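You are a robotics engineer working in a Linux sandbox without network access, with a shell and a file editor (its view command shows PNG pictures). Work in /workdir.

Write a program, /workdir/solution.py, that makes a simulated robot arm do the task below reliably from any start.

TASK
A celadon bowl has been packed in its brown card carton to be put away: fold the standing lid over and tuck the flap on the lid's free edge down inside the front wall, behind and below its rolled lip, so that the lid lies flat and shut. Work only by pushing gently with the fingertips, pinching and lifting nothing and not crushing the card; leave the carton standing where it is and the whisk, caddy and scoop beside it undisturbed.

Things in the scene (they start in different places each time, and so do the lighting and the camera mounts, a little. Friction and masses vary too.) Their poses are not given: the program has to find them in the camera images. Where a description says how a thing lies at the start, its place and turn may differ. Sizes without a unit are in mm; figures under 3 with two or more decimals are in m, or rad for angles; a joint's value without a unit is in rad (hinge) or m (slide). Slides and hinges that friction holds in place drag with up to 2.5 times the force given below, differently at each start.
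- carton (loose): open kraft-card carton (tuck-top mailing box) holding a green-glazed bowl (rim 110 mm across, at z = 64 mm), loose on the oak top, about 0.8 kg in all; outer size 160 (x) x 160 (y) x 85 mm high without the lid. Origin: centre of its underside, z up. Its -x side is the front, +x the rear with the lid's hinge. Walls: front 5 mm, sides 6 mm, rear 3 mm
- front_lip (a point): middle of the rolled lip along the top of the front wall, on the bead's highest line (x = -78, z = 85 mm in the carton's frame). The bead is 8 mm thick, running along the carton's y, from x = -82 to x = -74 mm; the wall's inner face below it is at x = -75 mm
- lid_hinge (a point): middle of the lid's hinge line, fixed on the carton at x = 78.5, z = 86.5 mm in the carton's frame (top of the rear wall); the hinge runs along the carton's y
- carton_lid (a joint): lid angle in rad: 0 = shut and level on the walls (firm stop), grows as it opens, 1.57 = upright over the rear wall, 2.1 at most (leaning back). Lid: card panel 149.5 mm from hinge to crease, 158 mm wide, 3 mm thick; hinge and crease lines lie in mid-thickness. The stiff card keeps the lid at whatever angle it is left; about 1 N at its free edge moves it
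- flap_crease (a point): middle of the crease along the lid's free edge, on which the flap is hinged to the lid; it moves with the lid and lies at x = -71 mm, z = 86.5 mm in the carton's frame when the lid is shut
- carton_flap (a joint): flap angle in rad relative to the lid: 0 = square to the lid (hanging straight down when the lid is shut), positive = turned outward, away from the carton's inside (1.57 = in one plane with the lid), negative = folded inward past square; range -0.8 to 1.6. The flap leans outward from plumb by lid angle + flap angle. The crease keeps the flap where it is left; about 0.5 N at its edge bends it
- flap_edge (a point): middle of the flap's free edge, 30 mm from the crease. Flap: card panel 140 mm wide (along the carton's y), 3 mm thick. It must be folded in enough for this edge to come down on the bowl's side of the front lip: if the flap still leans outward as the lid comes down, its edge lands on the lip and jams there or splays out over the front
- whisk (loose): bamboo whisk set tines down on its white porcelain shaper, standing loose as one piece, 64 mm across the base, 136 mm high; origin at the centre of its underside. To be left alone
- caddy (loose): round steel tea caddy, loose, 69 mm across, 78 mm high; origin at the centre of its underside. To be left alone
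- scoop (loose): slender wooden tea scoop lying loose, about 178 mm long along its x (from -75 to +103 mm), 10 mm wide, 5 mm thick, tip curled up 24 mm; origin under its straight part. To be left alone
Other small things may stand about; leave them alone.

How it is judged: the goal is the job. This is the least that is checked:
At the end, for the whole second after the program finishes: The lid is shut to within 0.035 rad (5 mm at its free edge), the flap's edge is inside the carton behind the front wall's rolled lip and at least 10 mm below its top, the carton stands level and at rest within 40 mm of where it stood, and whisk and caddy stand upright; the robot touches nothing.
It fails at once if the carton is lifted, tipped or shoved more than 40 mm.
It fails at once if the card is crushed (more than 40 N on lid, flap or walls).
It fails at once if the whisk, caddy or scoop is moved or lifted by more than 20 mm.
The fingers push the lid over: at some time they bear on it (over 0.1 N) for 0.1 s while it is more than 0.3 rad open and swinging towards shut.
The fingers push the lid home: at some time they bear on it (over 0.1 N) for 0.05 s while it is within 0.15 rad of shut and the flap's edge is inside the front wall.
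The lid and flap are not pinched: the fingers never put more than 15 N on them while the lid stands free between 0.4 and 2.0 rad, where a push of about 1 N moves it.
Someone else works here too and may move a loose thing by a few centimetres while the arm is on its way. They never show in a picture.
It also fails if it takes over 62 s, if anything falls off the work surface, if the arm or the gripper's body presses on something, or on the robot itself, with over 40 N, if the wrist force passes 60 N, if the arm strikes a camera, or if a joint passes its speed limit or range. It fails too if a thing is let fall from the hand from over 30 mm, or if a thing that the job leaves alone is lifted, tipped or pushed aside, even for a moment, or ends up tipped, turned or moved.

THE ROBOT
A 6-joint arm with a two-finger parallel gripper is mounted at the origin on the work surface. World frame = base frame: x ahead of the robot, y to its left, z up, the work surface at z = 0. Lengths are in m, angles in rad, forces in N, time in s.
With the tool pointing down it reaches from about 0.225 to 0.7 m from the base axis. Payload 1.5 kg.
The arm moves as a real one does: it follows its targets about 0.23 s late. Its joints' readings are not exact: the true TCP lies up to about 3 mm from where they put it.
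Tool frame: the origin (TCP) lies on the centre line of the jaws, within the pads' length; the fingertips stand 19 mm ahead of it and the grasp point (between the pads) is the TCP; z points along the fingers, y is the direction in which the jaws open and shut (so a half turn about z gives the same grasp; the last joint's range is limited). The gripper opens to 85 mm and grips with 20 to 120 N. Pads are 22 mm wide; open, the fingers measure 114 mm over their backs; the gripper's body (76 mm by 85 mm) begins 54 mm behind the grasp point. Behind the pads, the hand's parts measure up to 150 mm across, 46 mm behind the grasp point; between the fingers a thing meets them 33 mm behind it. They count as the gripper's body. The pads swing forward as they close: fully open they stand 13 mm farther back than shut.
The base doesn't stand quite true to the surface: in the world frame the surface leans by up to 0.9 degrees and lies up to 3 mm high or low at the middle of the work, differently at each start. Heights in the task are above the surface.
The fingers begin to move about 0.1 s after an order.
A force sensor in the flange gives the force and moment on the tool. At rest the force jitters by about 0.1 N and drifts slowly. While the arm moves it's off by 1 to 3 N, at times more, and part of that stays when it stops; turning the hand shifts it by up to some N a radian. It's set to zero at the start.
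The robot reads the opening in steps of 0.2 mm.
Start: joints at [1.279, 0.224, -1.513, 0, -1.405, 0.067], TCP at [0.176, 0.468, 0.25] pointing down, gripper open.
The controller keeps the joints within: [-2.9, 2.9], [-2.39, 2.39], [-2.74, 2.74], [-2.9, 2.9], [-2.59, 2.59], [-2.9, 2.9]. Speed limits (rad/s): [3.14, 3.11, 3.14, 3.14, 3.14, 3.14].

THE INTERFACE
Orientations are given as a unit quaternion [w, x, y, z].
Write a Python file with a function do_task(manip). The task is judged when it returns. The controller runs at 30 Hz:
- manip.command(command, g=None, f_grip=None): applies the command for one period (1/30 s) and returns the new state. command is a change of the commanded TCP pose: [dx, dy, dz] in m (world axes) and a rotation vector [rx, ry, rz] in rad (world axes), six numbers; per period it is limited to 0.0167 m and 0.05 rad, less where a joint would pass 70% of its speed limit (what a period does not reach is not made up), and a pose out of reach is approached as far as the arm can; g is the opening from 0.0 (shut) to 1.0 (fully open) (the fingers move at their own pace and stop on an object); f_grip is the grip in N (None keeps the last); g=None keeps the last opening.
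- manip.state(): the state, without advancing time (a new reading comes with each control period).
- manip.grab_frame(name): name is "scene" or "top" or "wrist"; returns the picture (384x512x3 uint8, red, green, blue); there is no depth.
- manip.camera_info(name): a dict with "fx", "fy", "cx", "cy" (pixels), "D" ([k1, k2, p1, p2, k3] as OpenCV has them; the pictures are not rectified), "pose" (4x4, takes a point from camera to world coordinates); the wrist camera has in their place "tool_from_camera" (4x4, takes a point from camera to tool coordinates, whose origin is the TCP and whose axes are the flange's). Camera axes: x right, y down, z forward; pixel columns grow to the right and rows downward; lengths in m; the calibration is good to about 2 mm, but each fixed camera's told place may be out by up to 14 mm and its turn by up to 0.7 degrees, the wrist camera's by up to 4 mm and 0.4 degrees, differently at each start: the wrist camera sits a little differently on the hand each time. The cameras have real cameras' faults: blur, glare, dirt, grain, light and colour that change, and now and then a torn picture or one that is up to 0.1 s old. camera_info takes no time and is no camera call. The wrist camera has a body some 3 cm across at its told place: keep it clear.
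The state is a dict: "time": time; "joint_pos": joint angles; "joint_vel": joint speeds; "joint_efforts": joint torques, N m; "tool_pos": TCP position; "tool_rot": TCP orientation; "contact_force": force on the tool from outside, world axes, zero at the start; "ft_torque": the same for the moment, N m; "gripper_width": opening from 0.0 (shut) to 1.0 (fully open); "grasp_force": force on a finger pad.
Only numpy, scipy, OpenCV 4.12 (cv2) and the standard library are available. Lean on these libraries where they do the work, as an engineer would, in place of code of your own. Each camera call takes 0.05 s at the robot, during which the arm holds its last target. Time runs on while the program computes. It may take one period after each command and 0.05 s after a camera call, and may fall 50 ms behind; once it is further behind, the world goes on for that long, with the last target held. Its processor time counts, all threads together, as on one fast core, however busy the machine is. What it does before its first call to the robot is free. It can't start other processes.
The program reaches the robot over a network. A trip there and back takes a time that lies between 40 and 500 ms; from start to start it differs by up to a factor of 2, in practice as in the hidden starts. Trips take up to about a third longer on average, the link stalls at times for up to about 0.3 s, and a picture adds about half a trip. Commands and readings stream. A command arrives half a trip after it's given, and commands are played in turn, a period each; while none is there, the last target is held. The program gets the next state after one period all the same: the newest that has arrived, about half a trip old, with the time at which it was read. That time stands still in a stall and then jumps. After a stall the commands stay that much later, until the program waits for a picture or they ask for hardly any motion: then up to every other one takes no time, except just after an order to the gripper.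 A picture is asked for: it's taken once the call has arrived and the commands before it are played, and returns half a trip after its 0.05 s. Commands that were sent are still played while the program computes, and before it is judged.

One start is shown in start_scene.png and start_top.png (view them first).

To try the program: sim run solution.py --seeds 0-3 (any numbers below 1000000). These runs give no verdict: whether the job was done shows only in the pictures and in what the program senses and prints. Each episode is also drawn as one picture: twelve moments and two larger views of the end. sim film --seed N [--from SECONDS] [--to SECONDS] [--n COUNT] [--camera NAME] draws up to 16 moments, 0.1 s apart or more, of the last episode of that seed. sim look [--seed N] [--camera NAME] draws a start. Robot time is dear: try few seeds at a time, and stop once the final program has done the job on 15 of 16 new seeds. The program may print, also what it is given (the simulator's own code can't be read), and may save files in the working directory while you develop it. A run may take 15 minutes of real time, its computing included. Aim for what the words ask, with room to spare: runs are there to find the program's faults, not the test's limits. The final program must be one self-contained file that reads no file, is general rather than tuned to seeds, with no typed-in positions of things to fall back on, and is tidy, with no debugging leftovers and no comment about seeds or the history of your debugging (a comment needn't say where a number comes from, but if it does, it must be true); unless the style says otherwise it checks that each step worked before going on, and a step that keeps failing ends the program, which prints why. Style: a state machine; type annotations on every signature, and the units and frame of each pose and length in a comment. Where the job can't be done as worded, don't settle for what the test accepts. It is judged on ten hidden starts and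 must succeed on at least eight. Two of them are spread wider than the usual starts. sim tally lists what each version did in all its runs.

View /workdir/start_scene.png

View /workdir/start_top.png

```bash
cd /workdir; ls -la; sim --help; sim run --help; sim look --help; sim film --help; nproc; python3 -V; python3 -c "import matplotlib; print(1)"; pip list 2>/dev/null
```

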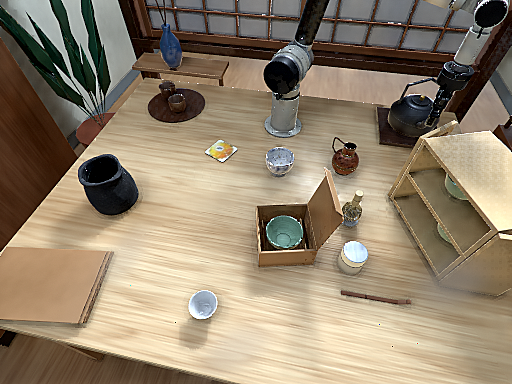

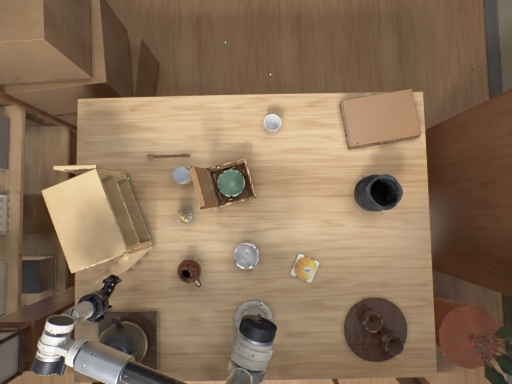

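```text
total 548
drwxr-xr-x  3 agent agent   4096 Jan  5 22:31 .
drwxr-xr-x 23 root  root    4096 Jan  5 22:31 ..
drwxr-xr-x  2 agent agent   4096 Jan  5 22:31 pics
-rw-r--r--  1 agent agent 346369 Jan  1  1970 start_scene.png
-rw-r--r--  1 agent agent 198362 Jan  1  1970 start_top.png
usage: sim [-h] {run,look,film,tally} ...

positional arguments:
  {run,look,film,tally}

options:
  -h, --help            show this help message and exit
usage: sim run [-h] [--seeds SEEDS] [--film] program

positional arguments:
  program

options:
  -h, --help     show this help message and exit
  --seeds SEEDS
  --film
usage: sim look [-h] [--seed SEED] [--camera CAMERA]

options:
  -h, --help       show this help message and exit
  --seed SEED
  --camera CAMERA
usage: sim film [-h] [--seed SEED] [--from START] [--to STOP] [--n N]
                [--camera CAMERA]

options:
  -h, --help       show this help message and exit
  --seed SEED
  --from START
  --to STOP
  --n N
  --camera CAMERA
4
Python 3.13.15
Traceback (most recent call last):
  File "<string>", line 1, in <module>
    import matplotlib; print(1)
    ^^^^^^^^^^^^^^^^^
ModuleNotFoundError: No module named 'matplotlib'
```

```bash
cd /workdir; for s in 0 1 2 3 4 5 6 7; do sim look --seed $s; done; sim look --seed 0 --camera wrist; ls -la pics
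```

```text
picture: /workdir/pics/look_1.png
picture: /workdir/pics/look_2.png
picture: /workdir/pics/look_3.png
picture: /workdir/pics/look_4.png
picture: /workdir/pics/look_5.png
picture: /workdir/pics/look_6.png
picture: /workdir/pics/look_7.png
picture: /workdir/pics/look_8.png
picture: /workdir/pics/look_9.png
total 3512
drwxr-xr-x 2 agent agent   4096 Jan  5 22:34 .
drwxr-xr-x 3 agent agent   4096 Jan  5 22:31 ..
-rw-r--r-- 1 agent agent 541075 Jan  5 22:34 look_1.png
-rw-r--r-- 1 agent agent 355853 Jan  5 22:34 look_2.png
-rw-r--r-- 1 agent agent 356298 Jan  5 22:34 look_3.png
-rw-r--r-- 1 agent agent 336157 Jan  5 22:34 look_4.png
-rw-r--r-- 1 agent agent 341685 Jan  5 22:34 look_5.png
-rw-r--r-- 1 agent agent 513042 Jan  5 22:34 look_6.png
-rw-r--r-- 1 agent agent 482416 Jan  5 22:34 look_7.png
-rw-r--r-- 1 agent agent 325049 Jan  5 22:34 look_8.png
-rw-r--r-- 1 agent agent 316311 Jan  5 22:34 look_9.png
```

View /workdir/pics/look_1.png

```bash
cd /workdir; python3 -c "
import cv2,numpy as np
im=[cv2.imread(f'pics/look_{i}.png') for i in range(1,10)]
print([i.shape for i in im])
im=[cv2.resize(i,(640,480),interpolation=cv2.INTER_AREA) for i in im]
cv2.imwrite('m.png',np.vstack([np.hstack(im[i:i+3]) for i in (0,3,6)]))"
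```

View /workdir/m.png

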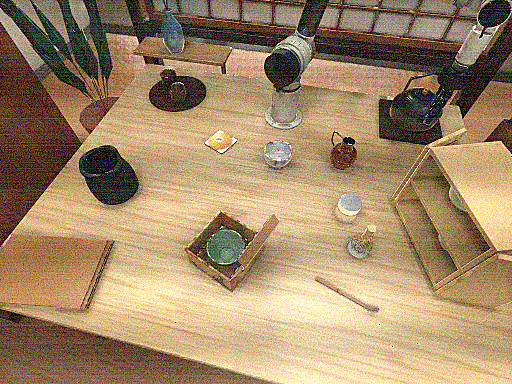

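```text
[(384, 512, 3), (384, 512, 3), (384, 512, 3), (384, 512, 3), (384, 512, 3), (384, 512, 3), (384, 512, 3), (384, 512, 3), (384, 512, 3)]
```

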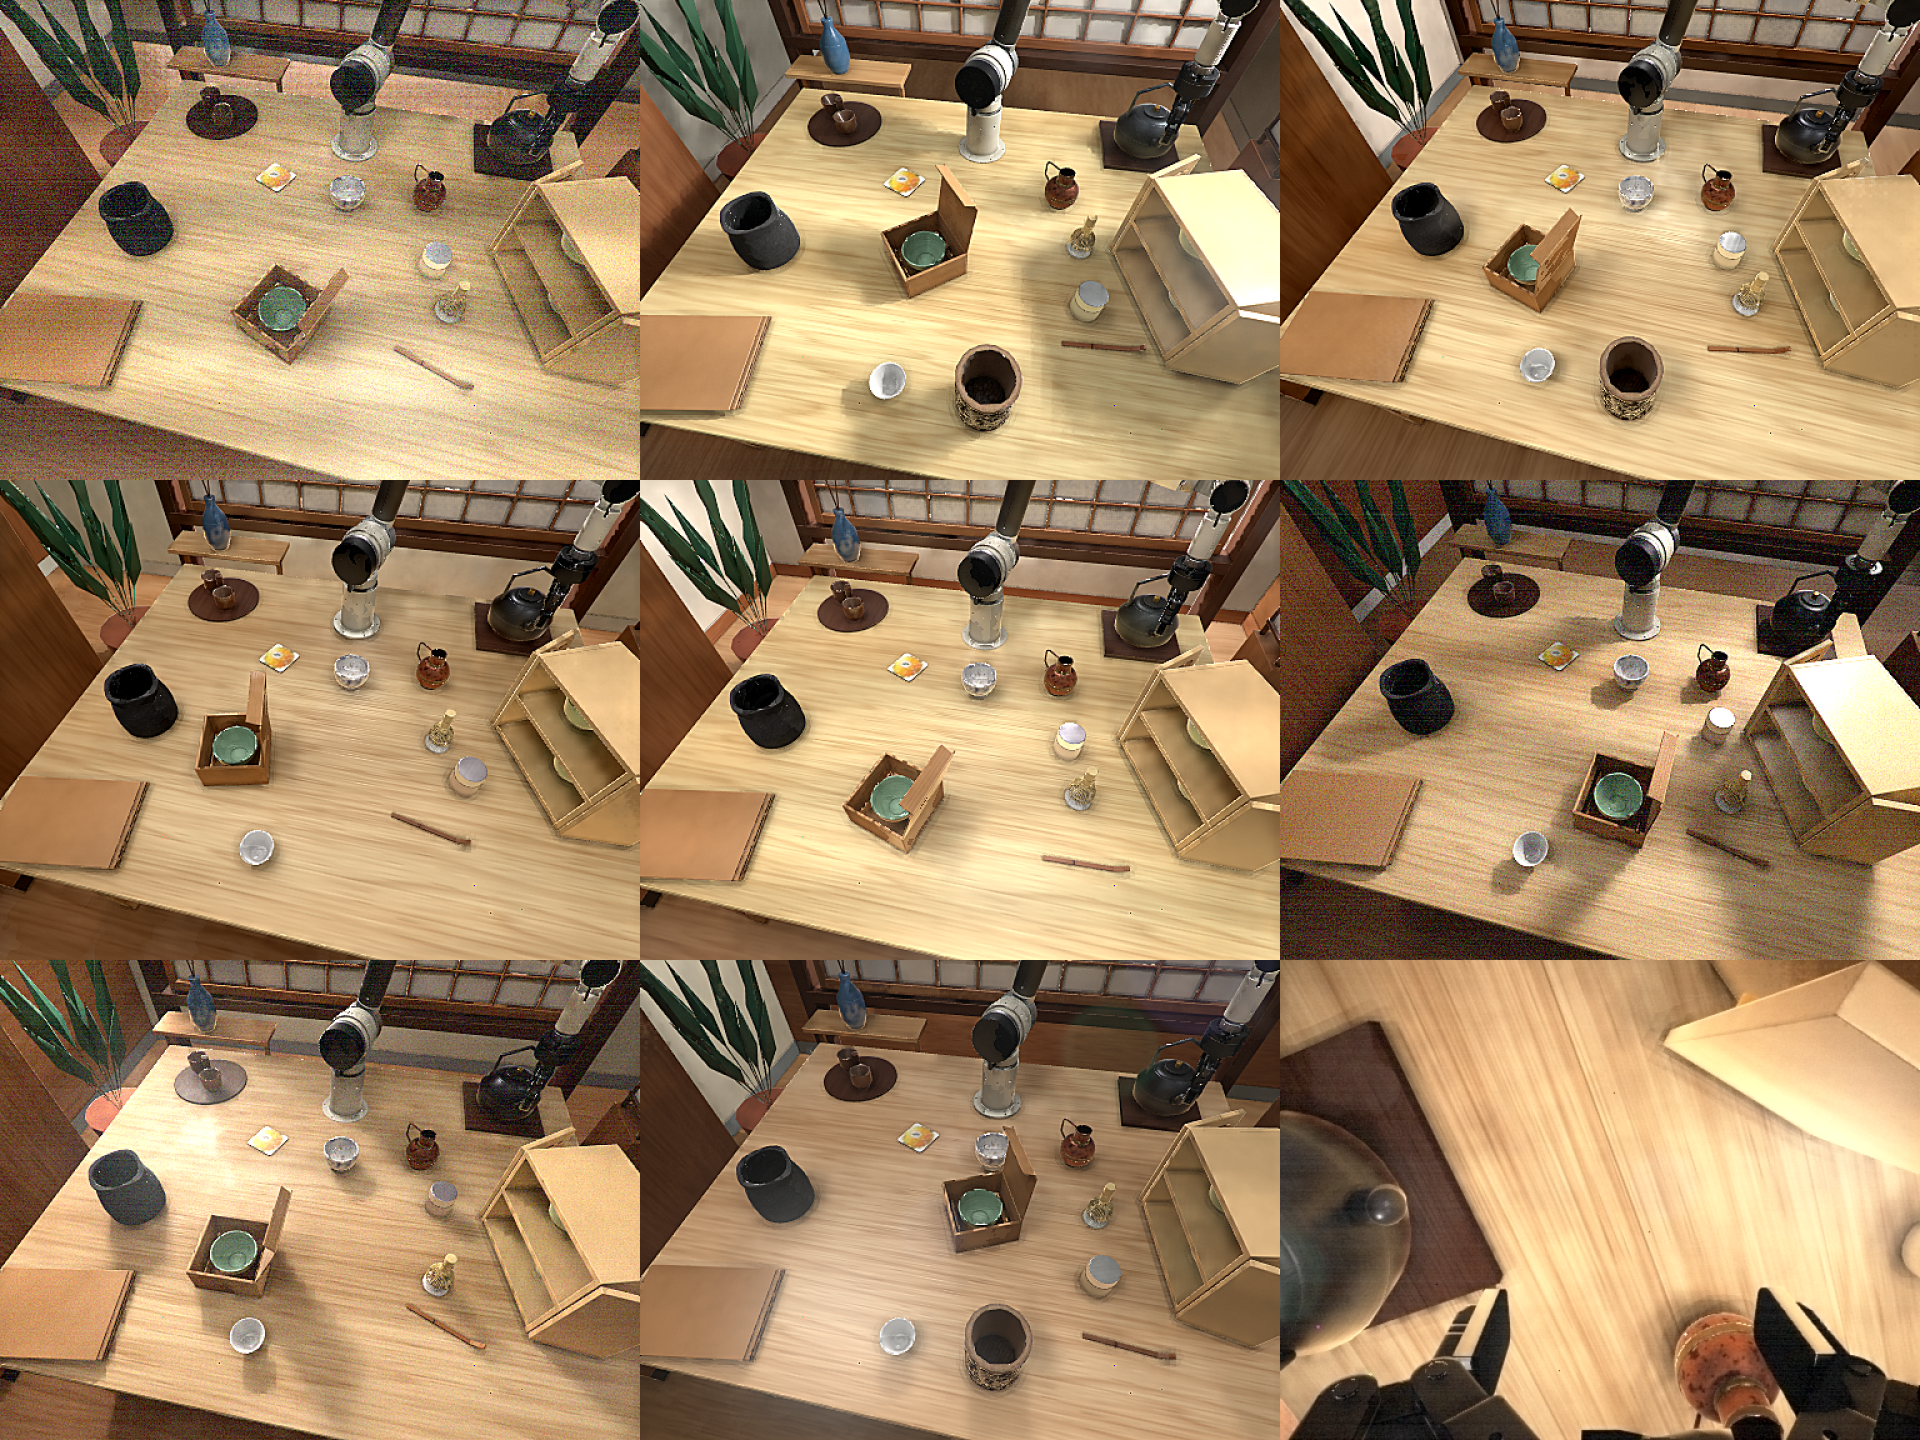

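```bash
cd /workdir; mkdir -p d; cat > p0.py <<'E'
import numpy as np, cv2, pickle, os, sys
def do_task(m):
    np.set_printoptions(precision=4,suppress=True)
    print(m.state())
    for n in ("scene","top","wrist"):
        print(n,m.camera_info(n))
    for i in range(30):
        s=m.command([0]*6,g=0.0); print(round(s['time'],3),round(s['gripper_width'],2),end='; ')
    for n in ("scene","top","wrist"):
        cv2.imwrite(f"/workdir/d/p0_{n}.png",m.grab_frame(n)[...,::-1]); print(m.state()['time'])
E
time sim run p0.py --seeds 0; ls d pics
```

```text
seed 0: ran (2.88 s)
  peaks (forces smoothed over 0.04 s; joint_speed as a share of its limit): {'wrist_N': 0.06, 'joint_speed': 0.0}
  printed:
    {'time': 0.0, 'joint_pos': array([ 1.2786,  0.2244, -1.5138,  0.0001, -1.4046,  0.0665]), 'joint_vel': array([ 0.0017, -0.0009, -0.004 , -0.0016, -0.0022, -0.0003]), 'joint_efforts': array([ -0.014 , -18.4341,  12.6648,  -0.6046,  -0.018 ,   0.0082]), 'tool_pos': array([0.1755, 0.4679, 0.2497]), 'tool_rot': array([ 0.0003,  0.8219,  0.5696, -0.0005]), 'contact_force': array([0., 0., 0.]), 'ft_torque': array([-0.0001, -0.0009,  0.0006]), 'grasp_force': 0.0, 'gripper_width': 0.9995081967213115}
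    scene {'fx': 294.14399999999995, 'fy': 294.14399999999995, 'cx': 255.5, 'cy': 191.5, 'D': array([0., 0., 0., 0., 0.]), 'pose': array([[-0.218 ,  0.7881, -0.5756,  0.9982],
           [ 0.9757,  0.1883, -0.1118,  0.0907],
           [ 0.0203, -0.586 , -0.81  ,  0.8489],
           [ 0.    ,  0.    ,  0.    ,  1.    ]])}
    top {'fx': 314.064, 'fy': 313.624, 'cx': 254.132, 'cy': 191.652, 'D': array([-0.0553,  0.0612, -0.0003,  0.0012, -0.0208]), 'pose': array([[-0.013 , -0.9965,  0.0824,  0.4382],
           [-0.9999,  0.0136,  0.0058, -0.0248],
           [-0.0069, -0.0823, -0.9966,  1.305 ],
           [ 0.    ,  0.    ,  0.    ,  1.    ]])}
    wrist {'fx': 343.0613333333333, 'fy': 345.37600000000003, 'cx': 255.5, 'cy': 191.5, 'D': array([-0.0654,  0.06  ,  0.    ,  0.    ,  0.    ]), 'tool_from_camera': array([[-0.0006, -0.9497, -0.3132,  0.0802],
           [ 1.    , -0.0006,  0.    , -0.0111],
           [-0.0002, -0.3132,  0.9497, -0.124 ],
           [ 0.    ,  0.    ,  0.    ,  1.    ]])}
    0.0 1.0; 0.025 1.0; 0.05 1.0; 0.083 1.0; 0.125 1.0; 0.158 0.99; 0.183 0.96; 0.217 0.91; 0.258 0.84; 0.267 0.83; 0.267 0.83; 0.35 0.69; 0.383 0.63; 0.425 0.56; 0.45 0.51; 0.492 0.44; 0.525 0.38; 0.558 0.32; 0.583 0.27; 0.625 0.19; 0.658 0.13; 0.692 0.07; 0.725 0.01; 0.75 0.0; 0.792 0.0; 0.825 0.0; 0.858 0.0; 0.892 0.0; 0.925 0.0; 0.95 0.0; 1.1583
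    1.3417
    1.5333
seed 0 drawn, picture: /workdir/pics/film_1_0.png
1 run
d:
p0_scene.png
p0_top.png
p0_wrist.png

pics:
film_1_0.png
look_1.png
look_2.png
look_3.png
look_4.png
look_5.png
look_6.png
look_7.png
look_8.png
look_9.png

real	0m9.078s
user	0m0.038s
sys	0m0.011s
```

```bash
cd /workdir; python3 -c "
import cv2,numpy as np
im=[cv2.imread(f'd/p0_{i}.png') for i in ('top','wrist')]
cv2.imwrite('m.png',cv2.resize(np.hstack(im),None,fx=1.8,fy=1.8))"; for s in 1 2 3 4 5 6 7; do sim look --seed $s --camera top; done
```

View /workdir/m.png

```text
picture: /workdir/pics/look_10.png
picture: /workdir/pics/look_11.png
picture: /workdir/pics/look_12.png
picture: /workdir/pics/look_13.png
picture: /workdir/pics/look_14.png
picture: /workdir/pics/look_15.png
picture: /workdir/pics/look_16.png
```

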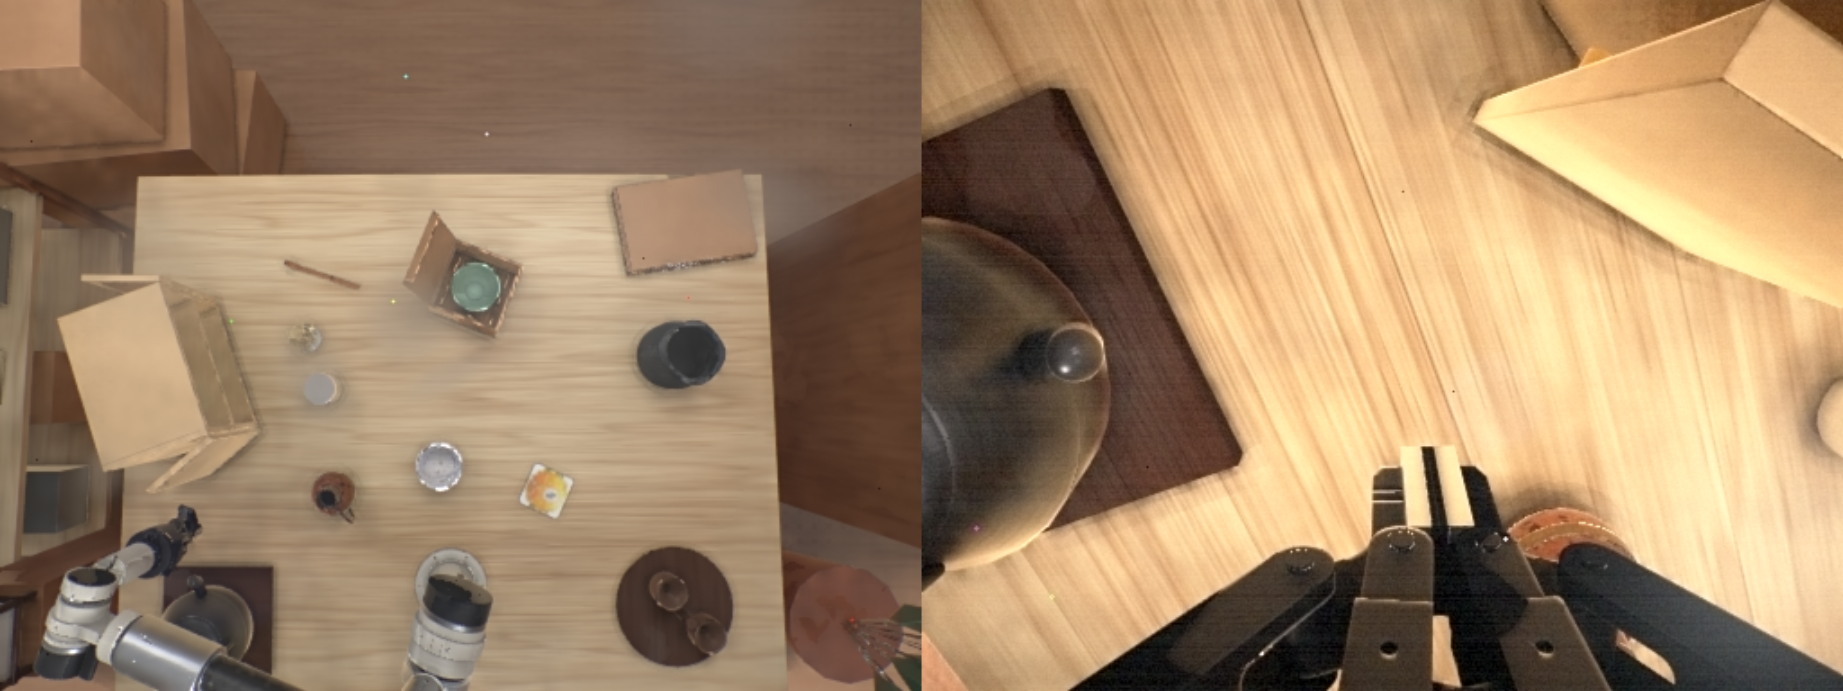

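```bash
cd /workdir; cat > p1.py <<'E'
import numpy as np, cv2, pickle
from scipy.spatial.transform import Rotation as R
def do_task(m):
    np.set_printoptions(precision=4,suppress=True)
    info={n:m.camera_info(n) for n in ("scene","top","wrist")}
    tag=int(abs(info['scene']['pose'][:3].sum())*1e7)%100000
    fr=[]
    def grab(n):
        im=m.grab_frame(n); fr.append((n,im,m.state())); return im
    im=grab('top'); grab('scene')
    f=cv2.GaussianBlur(im.astype(np.float32),(0,0),1)
    g=(f[...,1]-f[...,0])/(f.sum(2)+60)
    g=cv2.GaussianBlur(np.clip(g,0,0.05),(0,0),8); g[:,:150]=0; g[:,370:]=0; g[260:]=0
    v,u=np.unravel_index(g.argmax(),g.shape); c=info['top']; T=c['pose']
    d=T[:3,:3]@[(u-c['cx'])/c['fx'],(v-c['cy'])/c['fy'],1]; b=T[:3,3]+d*(0.05-T[2,3])/d[2]
    print(tag,b)
    s=m.state(); cur=[s['tool_pos'].copy(),1.212]
    def go(p,yaw):
        dp=np.array(p)-cur[0]; dy=yaw-cur[1]
        n=int(30*max(np.linalg.norm(dp)/0.25,abs(dy)/0.9,0.6))
        t=np.linspace(0,1,n+1); w=np.diff(t*t*(3-2*t))
        for k in w: m.command([*(dp*k),0,0,dy*k],g=0.0)
        cur[0]=np.array(p); cur[1]=yaw
    def wait():
        e=[]
        for i in range(24): s=m.command([0]*6); e.append(np.linalg.norm(s['tool_pos']-cur[0])*1000)
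        print(np.round(e[::2],1),s['joint_pos'],s['contact_force'],s['time'])
    go([0.16,0.42,0.38],1.212)
    go([0.33,0.12,0.38],-0.3)
    for o in ([-0.12,-0.04,0.32],[0,-0.16,0.27],[0.10,-0.04,0.32]):
        go([b[0]+o[0],b[1]+o[1],o[2]],-1.57); wait(); grab('wrist')
    grab('top'); grab('scene')
    pickle.dump((info,fr),open(f'/workdir/d/a{tag}.pkl','wb'))
E
time sim run p1.py --seeds 0-5
```

```text
seed 0: ran (10.11 s)
  peaks (forces smoothed over 0.04 s; joint_speed as a share of its limit): {'wrist_N': 1.35, 'joint_speed': 0.48}
  printed:
    87337 [ 0.6741 -0.0592  0.05  ]
    [40.5 27.1 16.8  9.7  5.5  3.2  2.2  1.7  1.5  1.3  1.   0.9] [-0.1171  0.3927 -1.135   0.0001 -1.6135  1.4523] [ -0.5488 -12.779   -0.2815] 4.85
    [65.3 44.5 27.1 16.   7.5  3.9  2.1  1.3  1.2  1.3  1.4  1.2] [-0.2667  0.9609 -0.387   0.0001 -1.7933  1.3035] [ -0.4194 -12.3886  -0.0641] 6.5417
    [96.4 82.8 73.7 66.8 64.  62.4 61.7 61.3 61.2 61.  60.9 60.8] [-0.09    1.1457 -0.0006 -0.0047 -1.9556  1.4787] [ -0.0593 -13.0109  -0.0234] 8.1833
seed 1: ran (10.27 s)
  peaks (forces smoothed over 0.04 s; joint_speed as a share of its limit): {'wrist_N': 1.32, 'joint_speed': 0.28}
  printed:
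    52071 [ 0.4779 -0.0679  0.05  ]
    [38.3 28.6 18.2 11.5  7.   4.6  3.4  2.1  1.4  1.1  0.9  0.8] [-0.2022 -0.1494 -1.7322  0.0001 -1.5593  1.3669] [-6.2634  6.5022  0.2708] 4.8583
    [71.1 52.6 36.2 20.2 11.3  6.4  3.9  2.6  2.   1.6  1.3  1.2] [-0.381   0.2974 -1.3746  0.0001 -1.4692  1.1888] [-6.0413  6.1999 -0.0702] 6.5583
    [78.1 56.  36.6 22.  12.8  7.1  4.6  2.7  1.8  1.3  1.   0.7] [-0.1284  0.4718 -1.0282  0.0001 -1.641   1.4422] [-6.0384  6.2041 -0.1921] 8.2333
seed 2: ran (10.37 s)
  peaks (forces smoothed over 0.04 s; joint_speed as a share of its limit): {'wrist_N': 1.3, 'joint_speed': 0.56}
  printed:
    66868 [ 0.5853 -0.1928  0.05  ]
    [49.7 34.8 23.  14.3  8.7  5.8  3.5  2.6  2.   1.6  1.3  1.1] [-0.3989  0.2648 -1.2976  0.0001 -1.5795  1.1705] [-2.6907  0.8112  0.1765] 4.9417
    [74.1 49.7 31.  16.9  8.9  3.3  1.3  0.8  1.   1.3  1.3  1.2] [-0.4931  0.8156 -0.6284  0.0002 -1.696   1.0771] [-3.5106  0.8652 -0.39  ] 6.6833
    [83.4 66.  49.7 39.3 33.4 29.4 27.3 25.7 24.9 24.1 23.6 23.4] [-0.3021  1.1227 -0.0009  0.0001 -2.0096  1.2682] [-3.3903  0.4022 -0.358 ] 8.3583
seed 3: ran (10.5 s)
  peaks (forces smoothed over 0.04 s; joint_speed as a share of its limit): {'wrist_N': 1.22, 'joint_speed': 0.51}
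  printed:
    54712 [ 0.5846 -0.2436  0.05  ]
    [42.7 29.4 20.  11.4  7.2  4.4  2.8  2.   1.6  1.3  1.   0.9] [-0.486   0.3356 -1.2092  0.0001 -1.5962  1.0834] [-1.2103 -1.8409 -0.5696] 5.125
    [67.4 46.7 29.1 16.   8.   4.3  2.2  1.1  1.   1.1  1.2  1.1] [-0.5569  0.9712 -0.3693  0.0001 -1.8005  1.0135] [-1.9666 -1.961  -0.355 ] 6.85
    [106.7  90.8  72.1  53.7  42.4  36.8  33.4  32.2  31.7  31.2  31.   30.8] [-0.3546  1.1301 -0.0006 -0.0021 -1.992   1.2155] [-1.8873 -2.7688 -0.7963] 8.5
seed 4: ran (10.62 s)
  peaks (forces smoothed over 0.04 s; joint_speed as a share of its limit): {'wrist_N': 1.24, 'joint_speed': 0.59}
  printed:
    70350 [ 0.671  -0.1025  0.05  ]
    [121.7  45.4  33.6  27.8  20.4  14.3   8.6   4.7   2.9   1.9   1.4   1.2] [-0.1933  0.4108 -1.1107  0.0001 -1.6196  1.3751] [4.8502 5.0792 0.5809] 4.9333
    [82.1 59.7 39.5 23.1 13.   6.2  3.   1.9  0.9  0.9  1.1  1.2] [-0.326   1.069  -0.1988  0.0001 -1.8734  1.2445] [4.8331 4.3809 0.1043] 6.7
    [114.1  91.6  82.1  72.   68.3  66.5  65.   64.3  63.6  63.   62.8  62.5] [-0.1325  1.1463 -0.0006 -0.0061 -1.9509  1.4358] [ 4.8645  4.7093 -0.1945] 8.4333
seed 5: ran (10.57 s)
  peaks (forces smoothed over 0.04 s; joint_speed as a share of its limit): {'wrist_N': 1.27, 'joint_speed': 0.61}
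  printed:
    41506 [0.6551 0.0587 0.05  ]
    [50.5 38.3 28.7 18.5 12.5  7.8  4.8  3.   2.2  1.6  1.3  1.1] [ 0.098   0.3093 -1.2423  0.0001 -1.5904  1.667 ] [ 2.1967 -4.3785 -0.1413] 4.925
    [83.4 61.2 38.6 22.6 11.8  6.7  2.7  1.7  1.6  1.6  1.6  1.3] [-0.1022  0.7268 -0.7693  0.0001 -1.6439  1.4677] [ 2.957  -4.2626  0.2369] 6.7
    [99.9 85.  75.1 65.2 59.7 56.4 54.4 53.2 52.1 51.5 51.1 50.9] [ 0.0362  1.1357 -0.0012 -0.001  -1.9878  1.6063] [ 2.9703 -4.8834 -0.2688] 8.4
seed 0 drawn, picture: /workdir/pics/film_7_0.png
seed 1 drawn, picture: /workdir/pics/film_7_1.png
seed 2 drawn, picture: /workdir/pics/film_7_2.png
seed 3 drawn, picture: /workdir/pics/film_7_3.png
seed 4 drawn, picture: /workdir/pics/film_7_4.png
seed 5 drawn, picture: /workdir/pics/film_7_5.png
6 run

real	0m32.333s
user	0m0.038s
sys	0m0.009s
```

```bash
cd /workdir; ls d; cat > v.py <<'E'
import cv2,numpy as np,pickle
rows=[];A=[];B=[]
for t in (87337,52071,66868,54712,70350,41506):
    info,fr=pickle.load(open(f'd/a{t}.pkl','rb'))
    rows.append(np.hstack([f[1][...,::-1] for f in fr if f[0]=='wrist']+[fr[-2][1][...,::-1]]))
    print(info['wrist']['tool_from_camera'][:3].round(4).tolist())
    for f in fr:
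        s=f[2];q=s['joint_pos'];p=s['tool_pos']; a=q[1];b=q[1]-q[2]
        A+=[[np.sin(a),np.sin(b),np.cos(a),np.cos(b),1,0],[np.cos(a),np.cos(b),-np.sin(a),-np.sin(b),0,1]];B+=[p[0]*np.cos(q[0])+p[1]*np.sin(q[0]),p[2]]
print(np.linalg.lstsq(np.array(A),np.array(B))[:2])
cv2.imwrite('m.png',np.vstack(rows[:3]));cv2.imwrite('m2.png',np.vstack(rows[3:]))
E
python3 v.py
```

View /workdir/m.png

View /workdir/m2.png

```text
a41506.pkl
a52071.pkl
a54712.pkl
a66868.pkl
a70350.pkl
a87337.pkl
p0_scene.png
p0_top.png
p0_wrist.png
[[-0.0006, -0.9497, -0.3132, 0.0802], [1.0, -0.0006, 0.0, -0.0111], [-0.0002, -0.3132, 0.9497, -0.124]]
[[-0.0006, -0.9497, -0.3132, 0.0802], [1.0, -0.0006, 0.0, -0.0111], [-0.0002, -0.3132, 0.9497, -0.124]]
[[-0.0006, -0.9497, -0.3132, 0.0802], [1.0, -0.0006, 0.0, -0.0111], [-0.0002, -0.3132, 0.9497, -0.124]]
[[-0.0006, -0.9497, -0.3132, 0.0802], [1.0, -0.0006, 0.0, -0.0111], [-0.0002, -0.3132, 0.9497, -0.124]]
[[-0.0006, -0.9497, -0.3132, 0.0803], [1.0, -0.0006, 0.0, -0.0111], [-0.0002, -0.3132, 0.9497, -0.124]]
[[-0.0006, -0.9497, -0.3132, 0.0802], [1.0, -0.0006, 0.0, -0.0111], [-0.0002, -0.3132, 0.9497, -0.124]]
(array([ 0.35616271,  0.41776094, -0.00428125,  0.00921247,  0.01249368,
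       -0.01935806]), array([0.00034838]))
```

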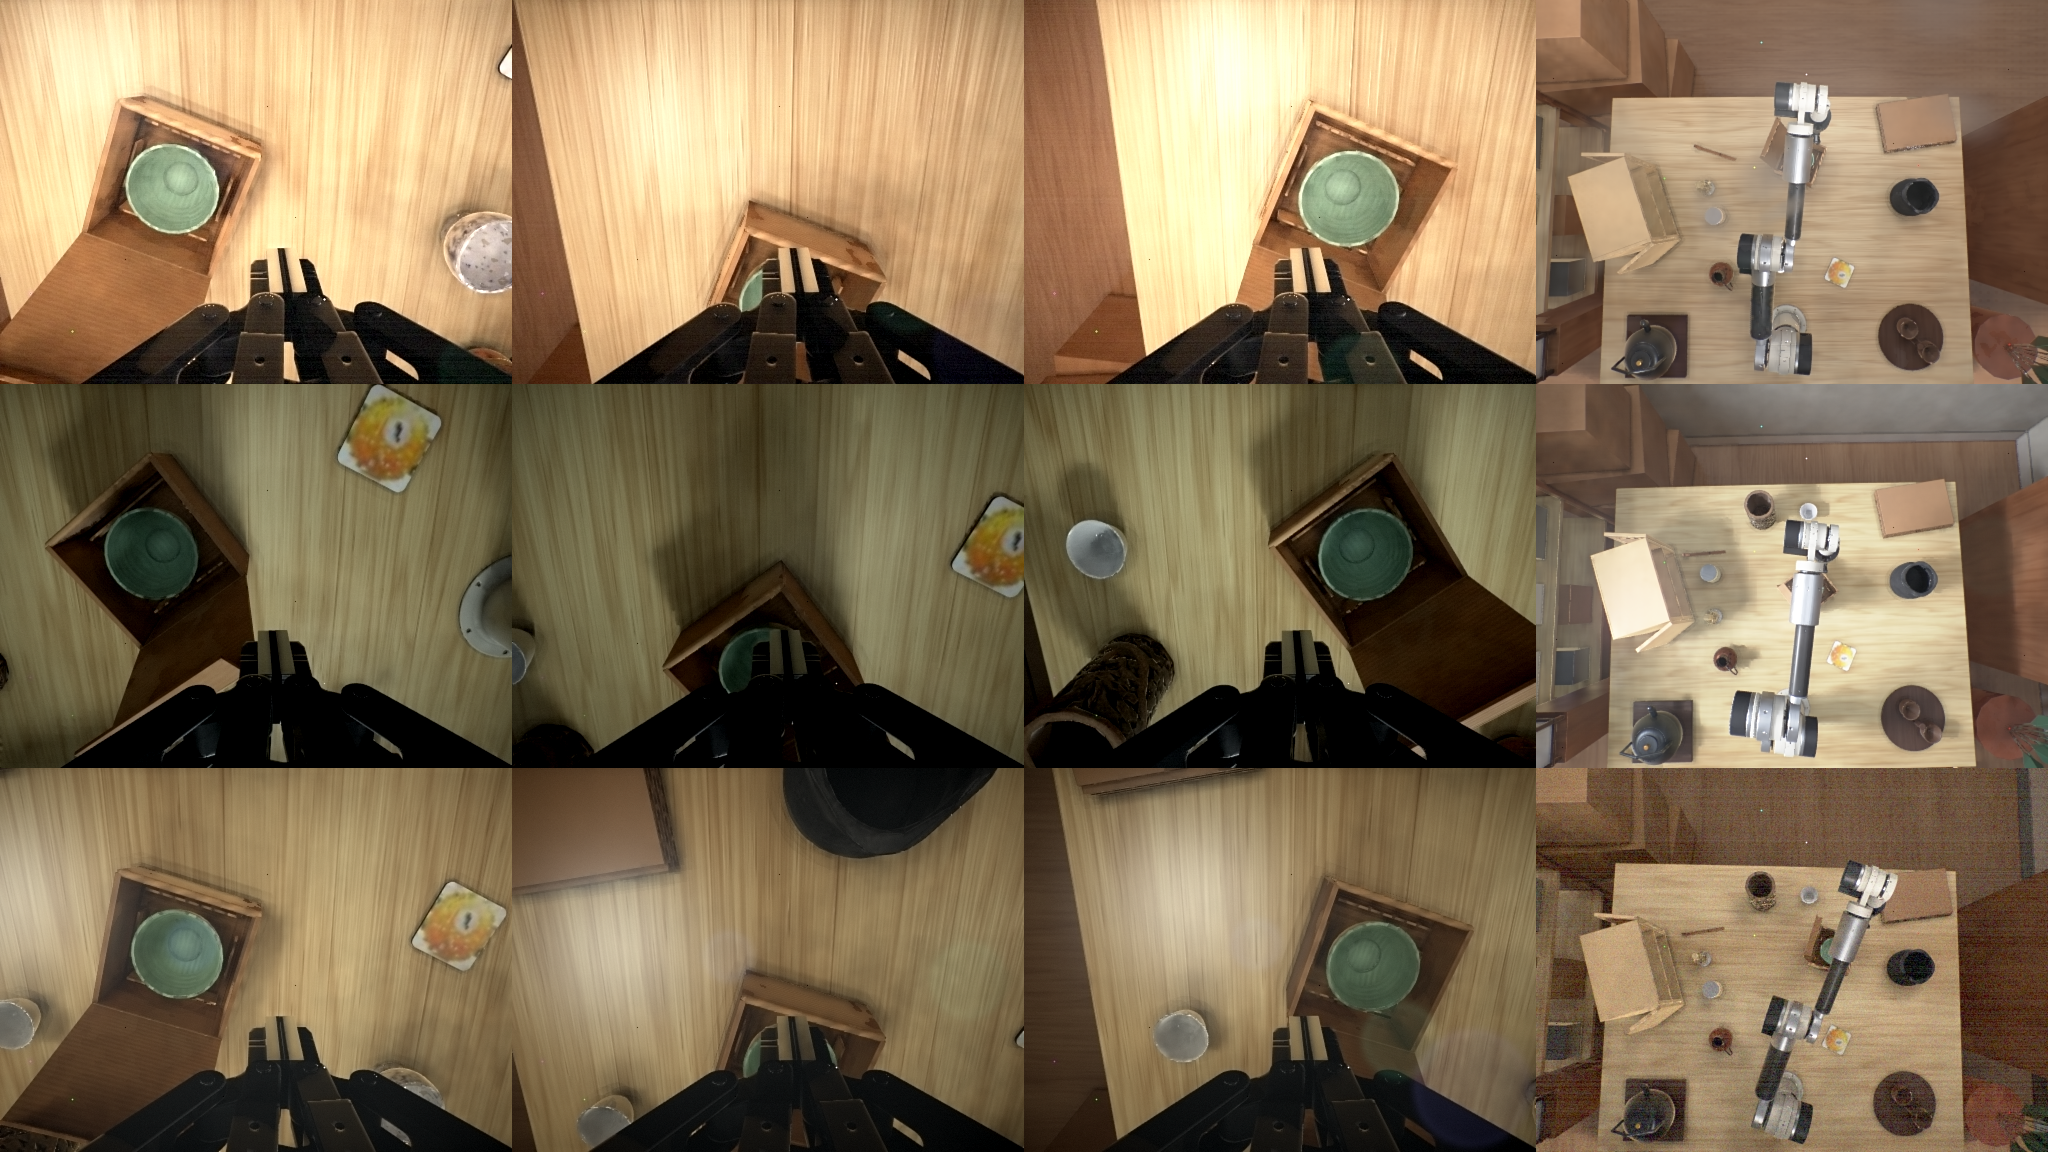

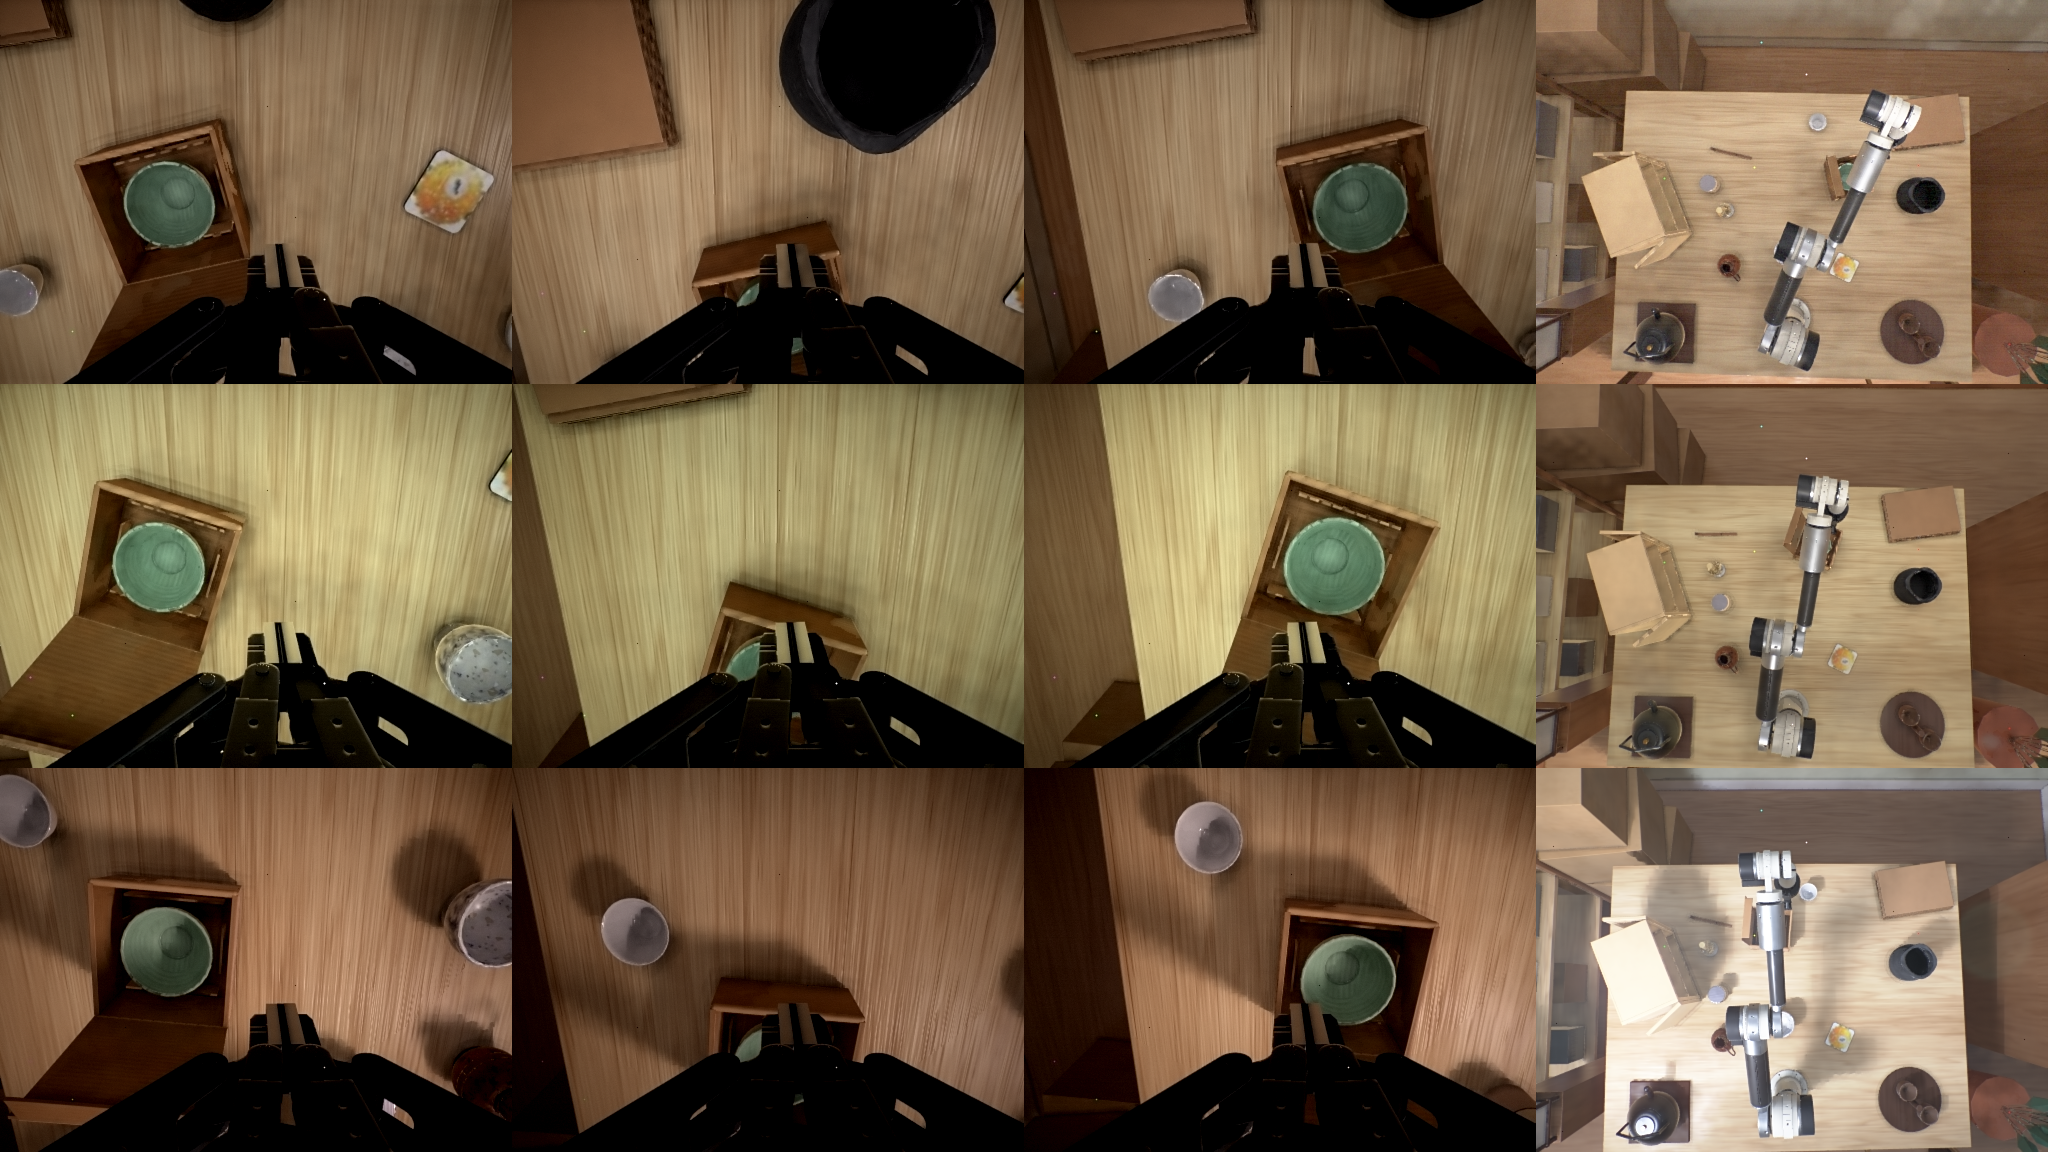

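```bash
cd /workdir; cat > v.py <<'E'
import cv2,numpy as np,pickle
from scipy.spatial.transform import Rotation as R
rows=[];A=[];B=[];big=[]
for t in (87337,52071,66868,54712,70350,41506):
    info,fr=pickle.load(open(f'd/a{t}.pkl','rb'))
    w=[f[1][...,::-1] for f in fr if f[0]=='wrist']
    rows.append(cv2.resize(np.max(w,0)[220:320,230:330],None,fx=3,fy=3,interpolation=cv2.INTER_CUBIC))
    if t in (87337,70350): big.append(cv2.resize(w[0][80:380,0:300],None,fx=3,fy=3,interpolation=cv2.INTER_CUBIC))
    for f in fr:
        s=f[2];q=s['joint_pos'];p=s['tool_pos']; a=q[1];b=q[1]-q[2];c=b-q[4]
        A+=[[np.sin(a),np.sin(b),np.sin(c),0],[np.cos(a),np.cos(b),np.cos(c),1]];B+=[p[0]*np.cos(q[0])+p[1]*np.sin(q[0]),p[2]]
    print(-p[0]*np.sin(q[0])+p[1]*np.cos(q[0]))
print(np.linalg.lstsq(np.array(A),np.array(B))[:2])
cv2.imwrite('m.png',np.vstack([np.hstack(rows),np.hstack(big)]))
E
python3 v.py
```

View /workdir/m.png

```text
-0.034576223726922706
-0.03326897932359213
-0.03350708703039004
-0.03389303761408852
-0.03497301173202333
-0.03356577726117222
(array([0.3572487 , 0.42549944, 0.28848705, 0.26082515]), array([2.16125876e-07]))
```

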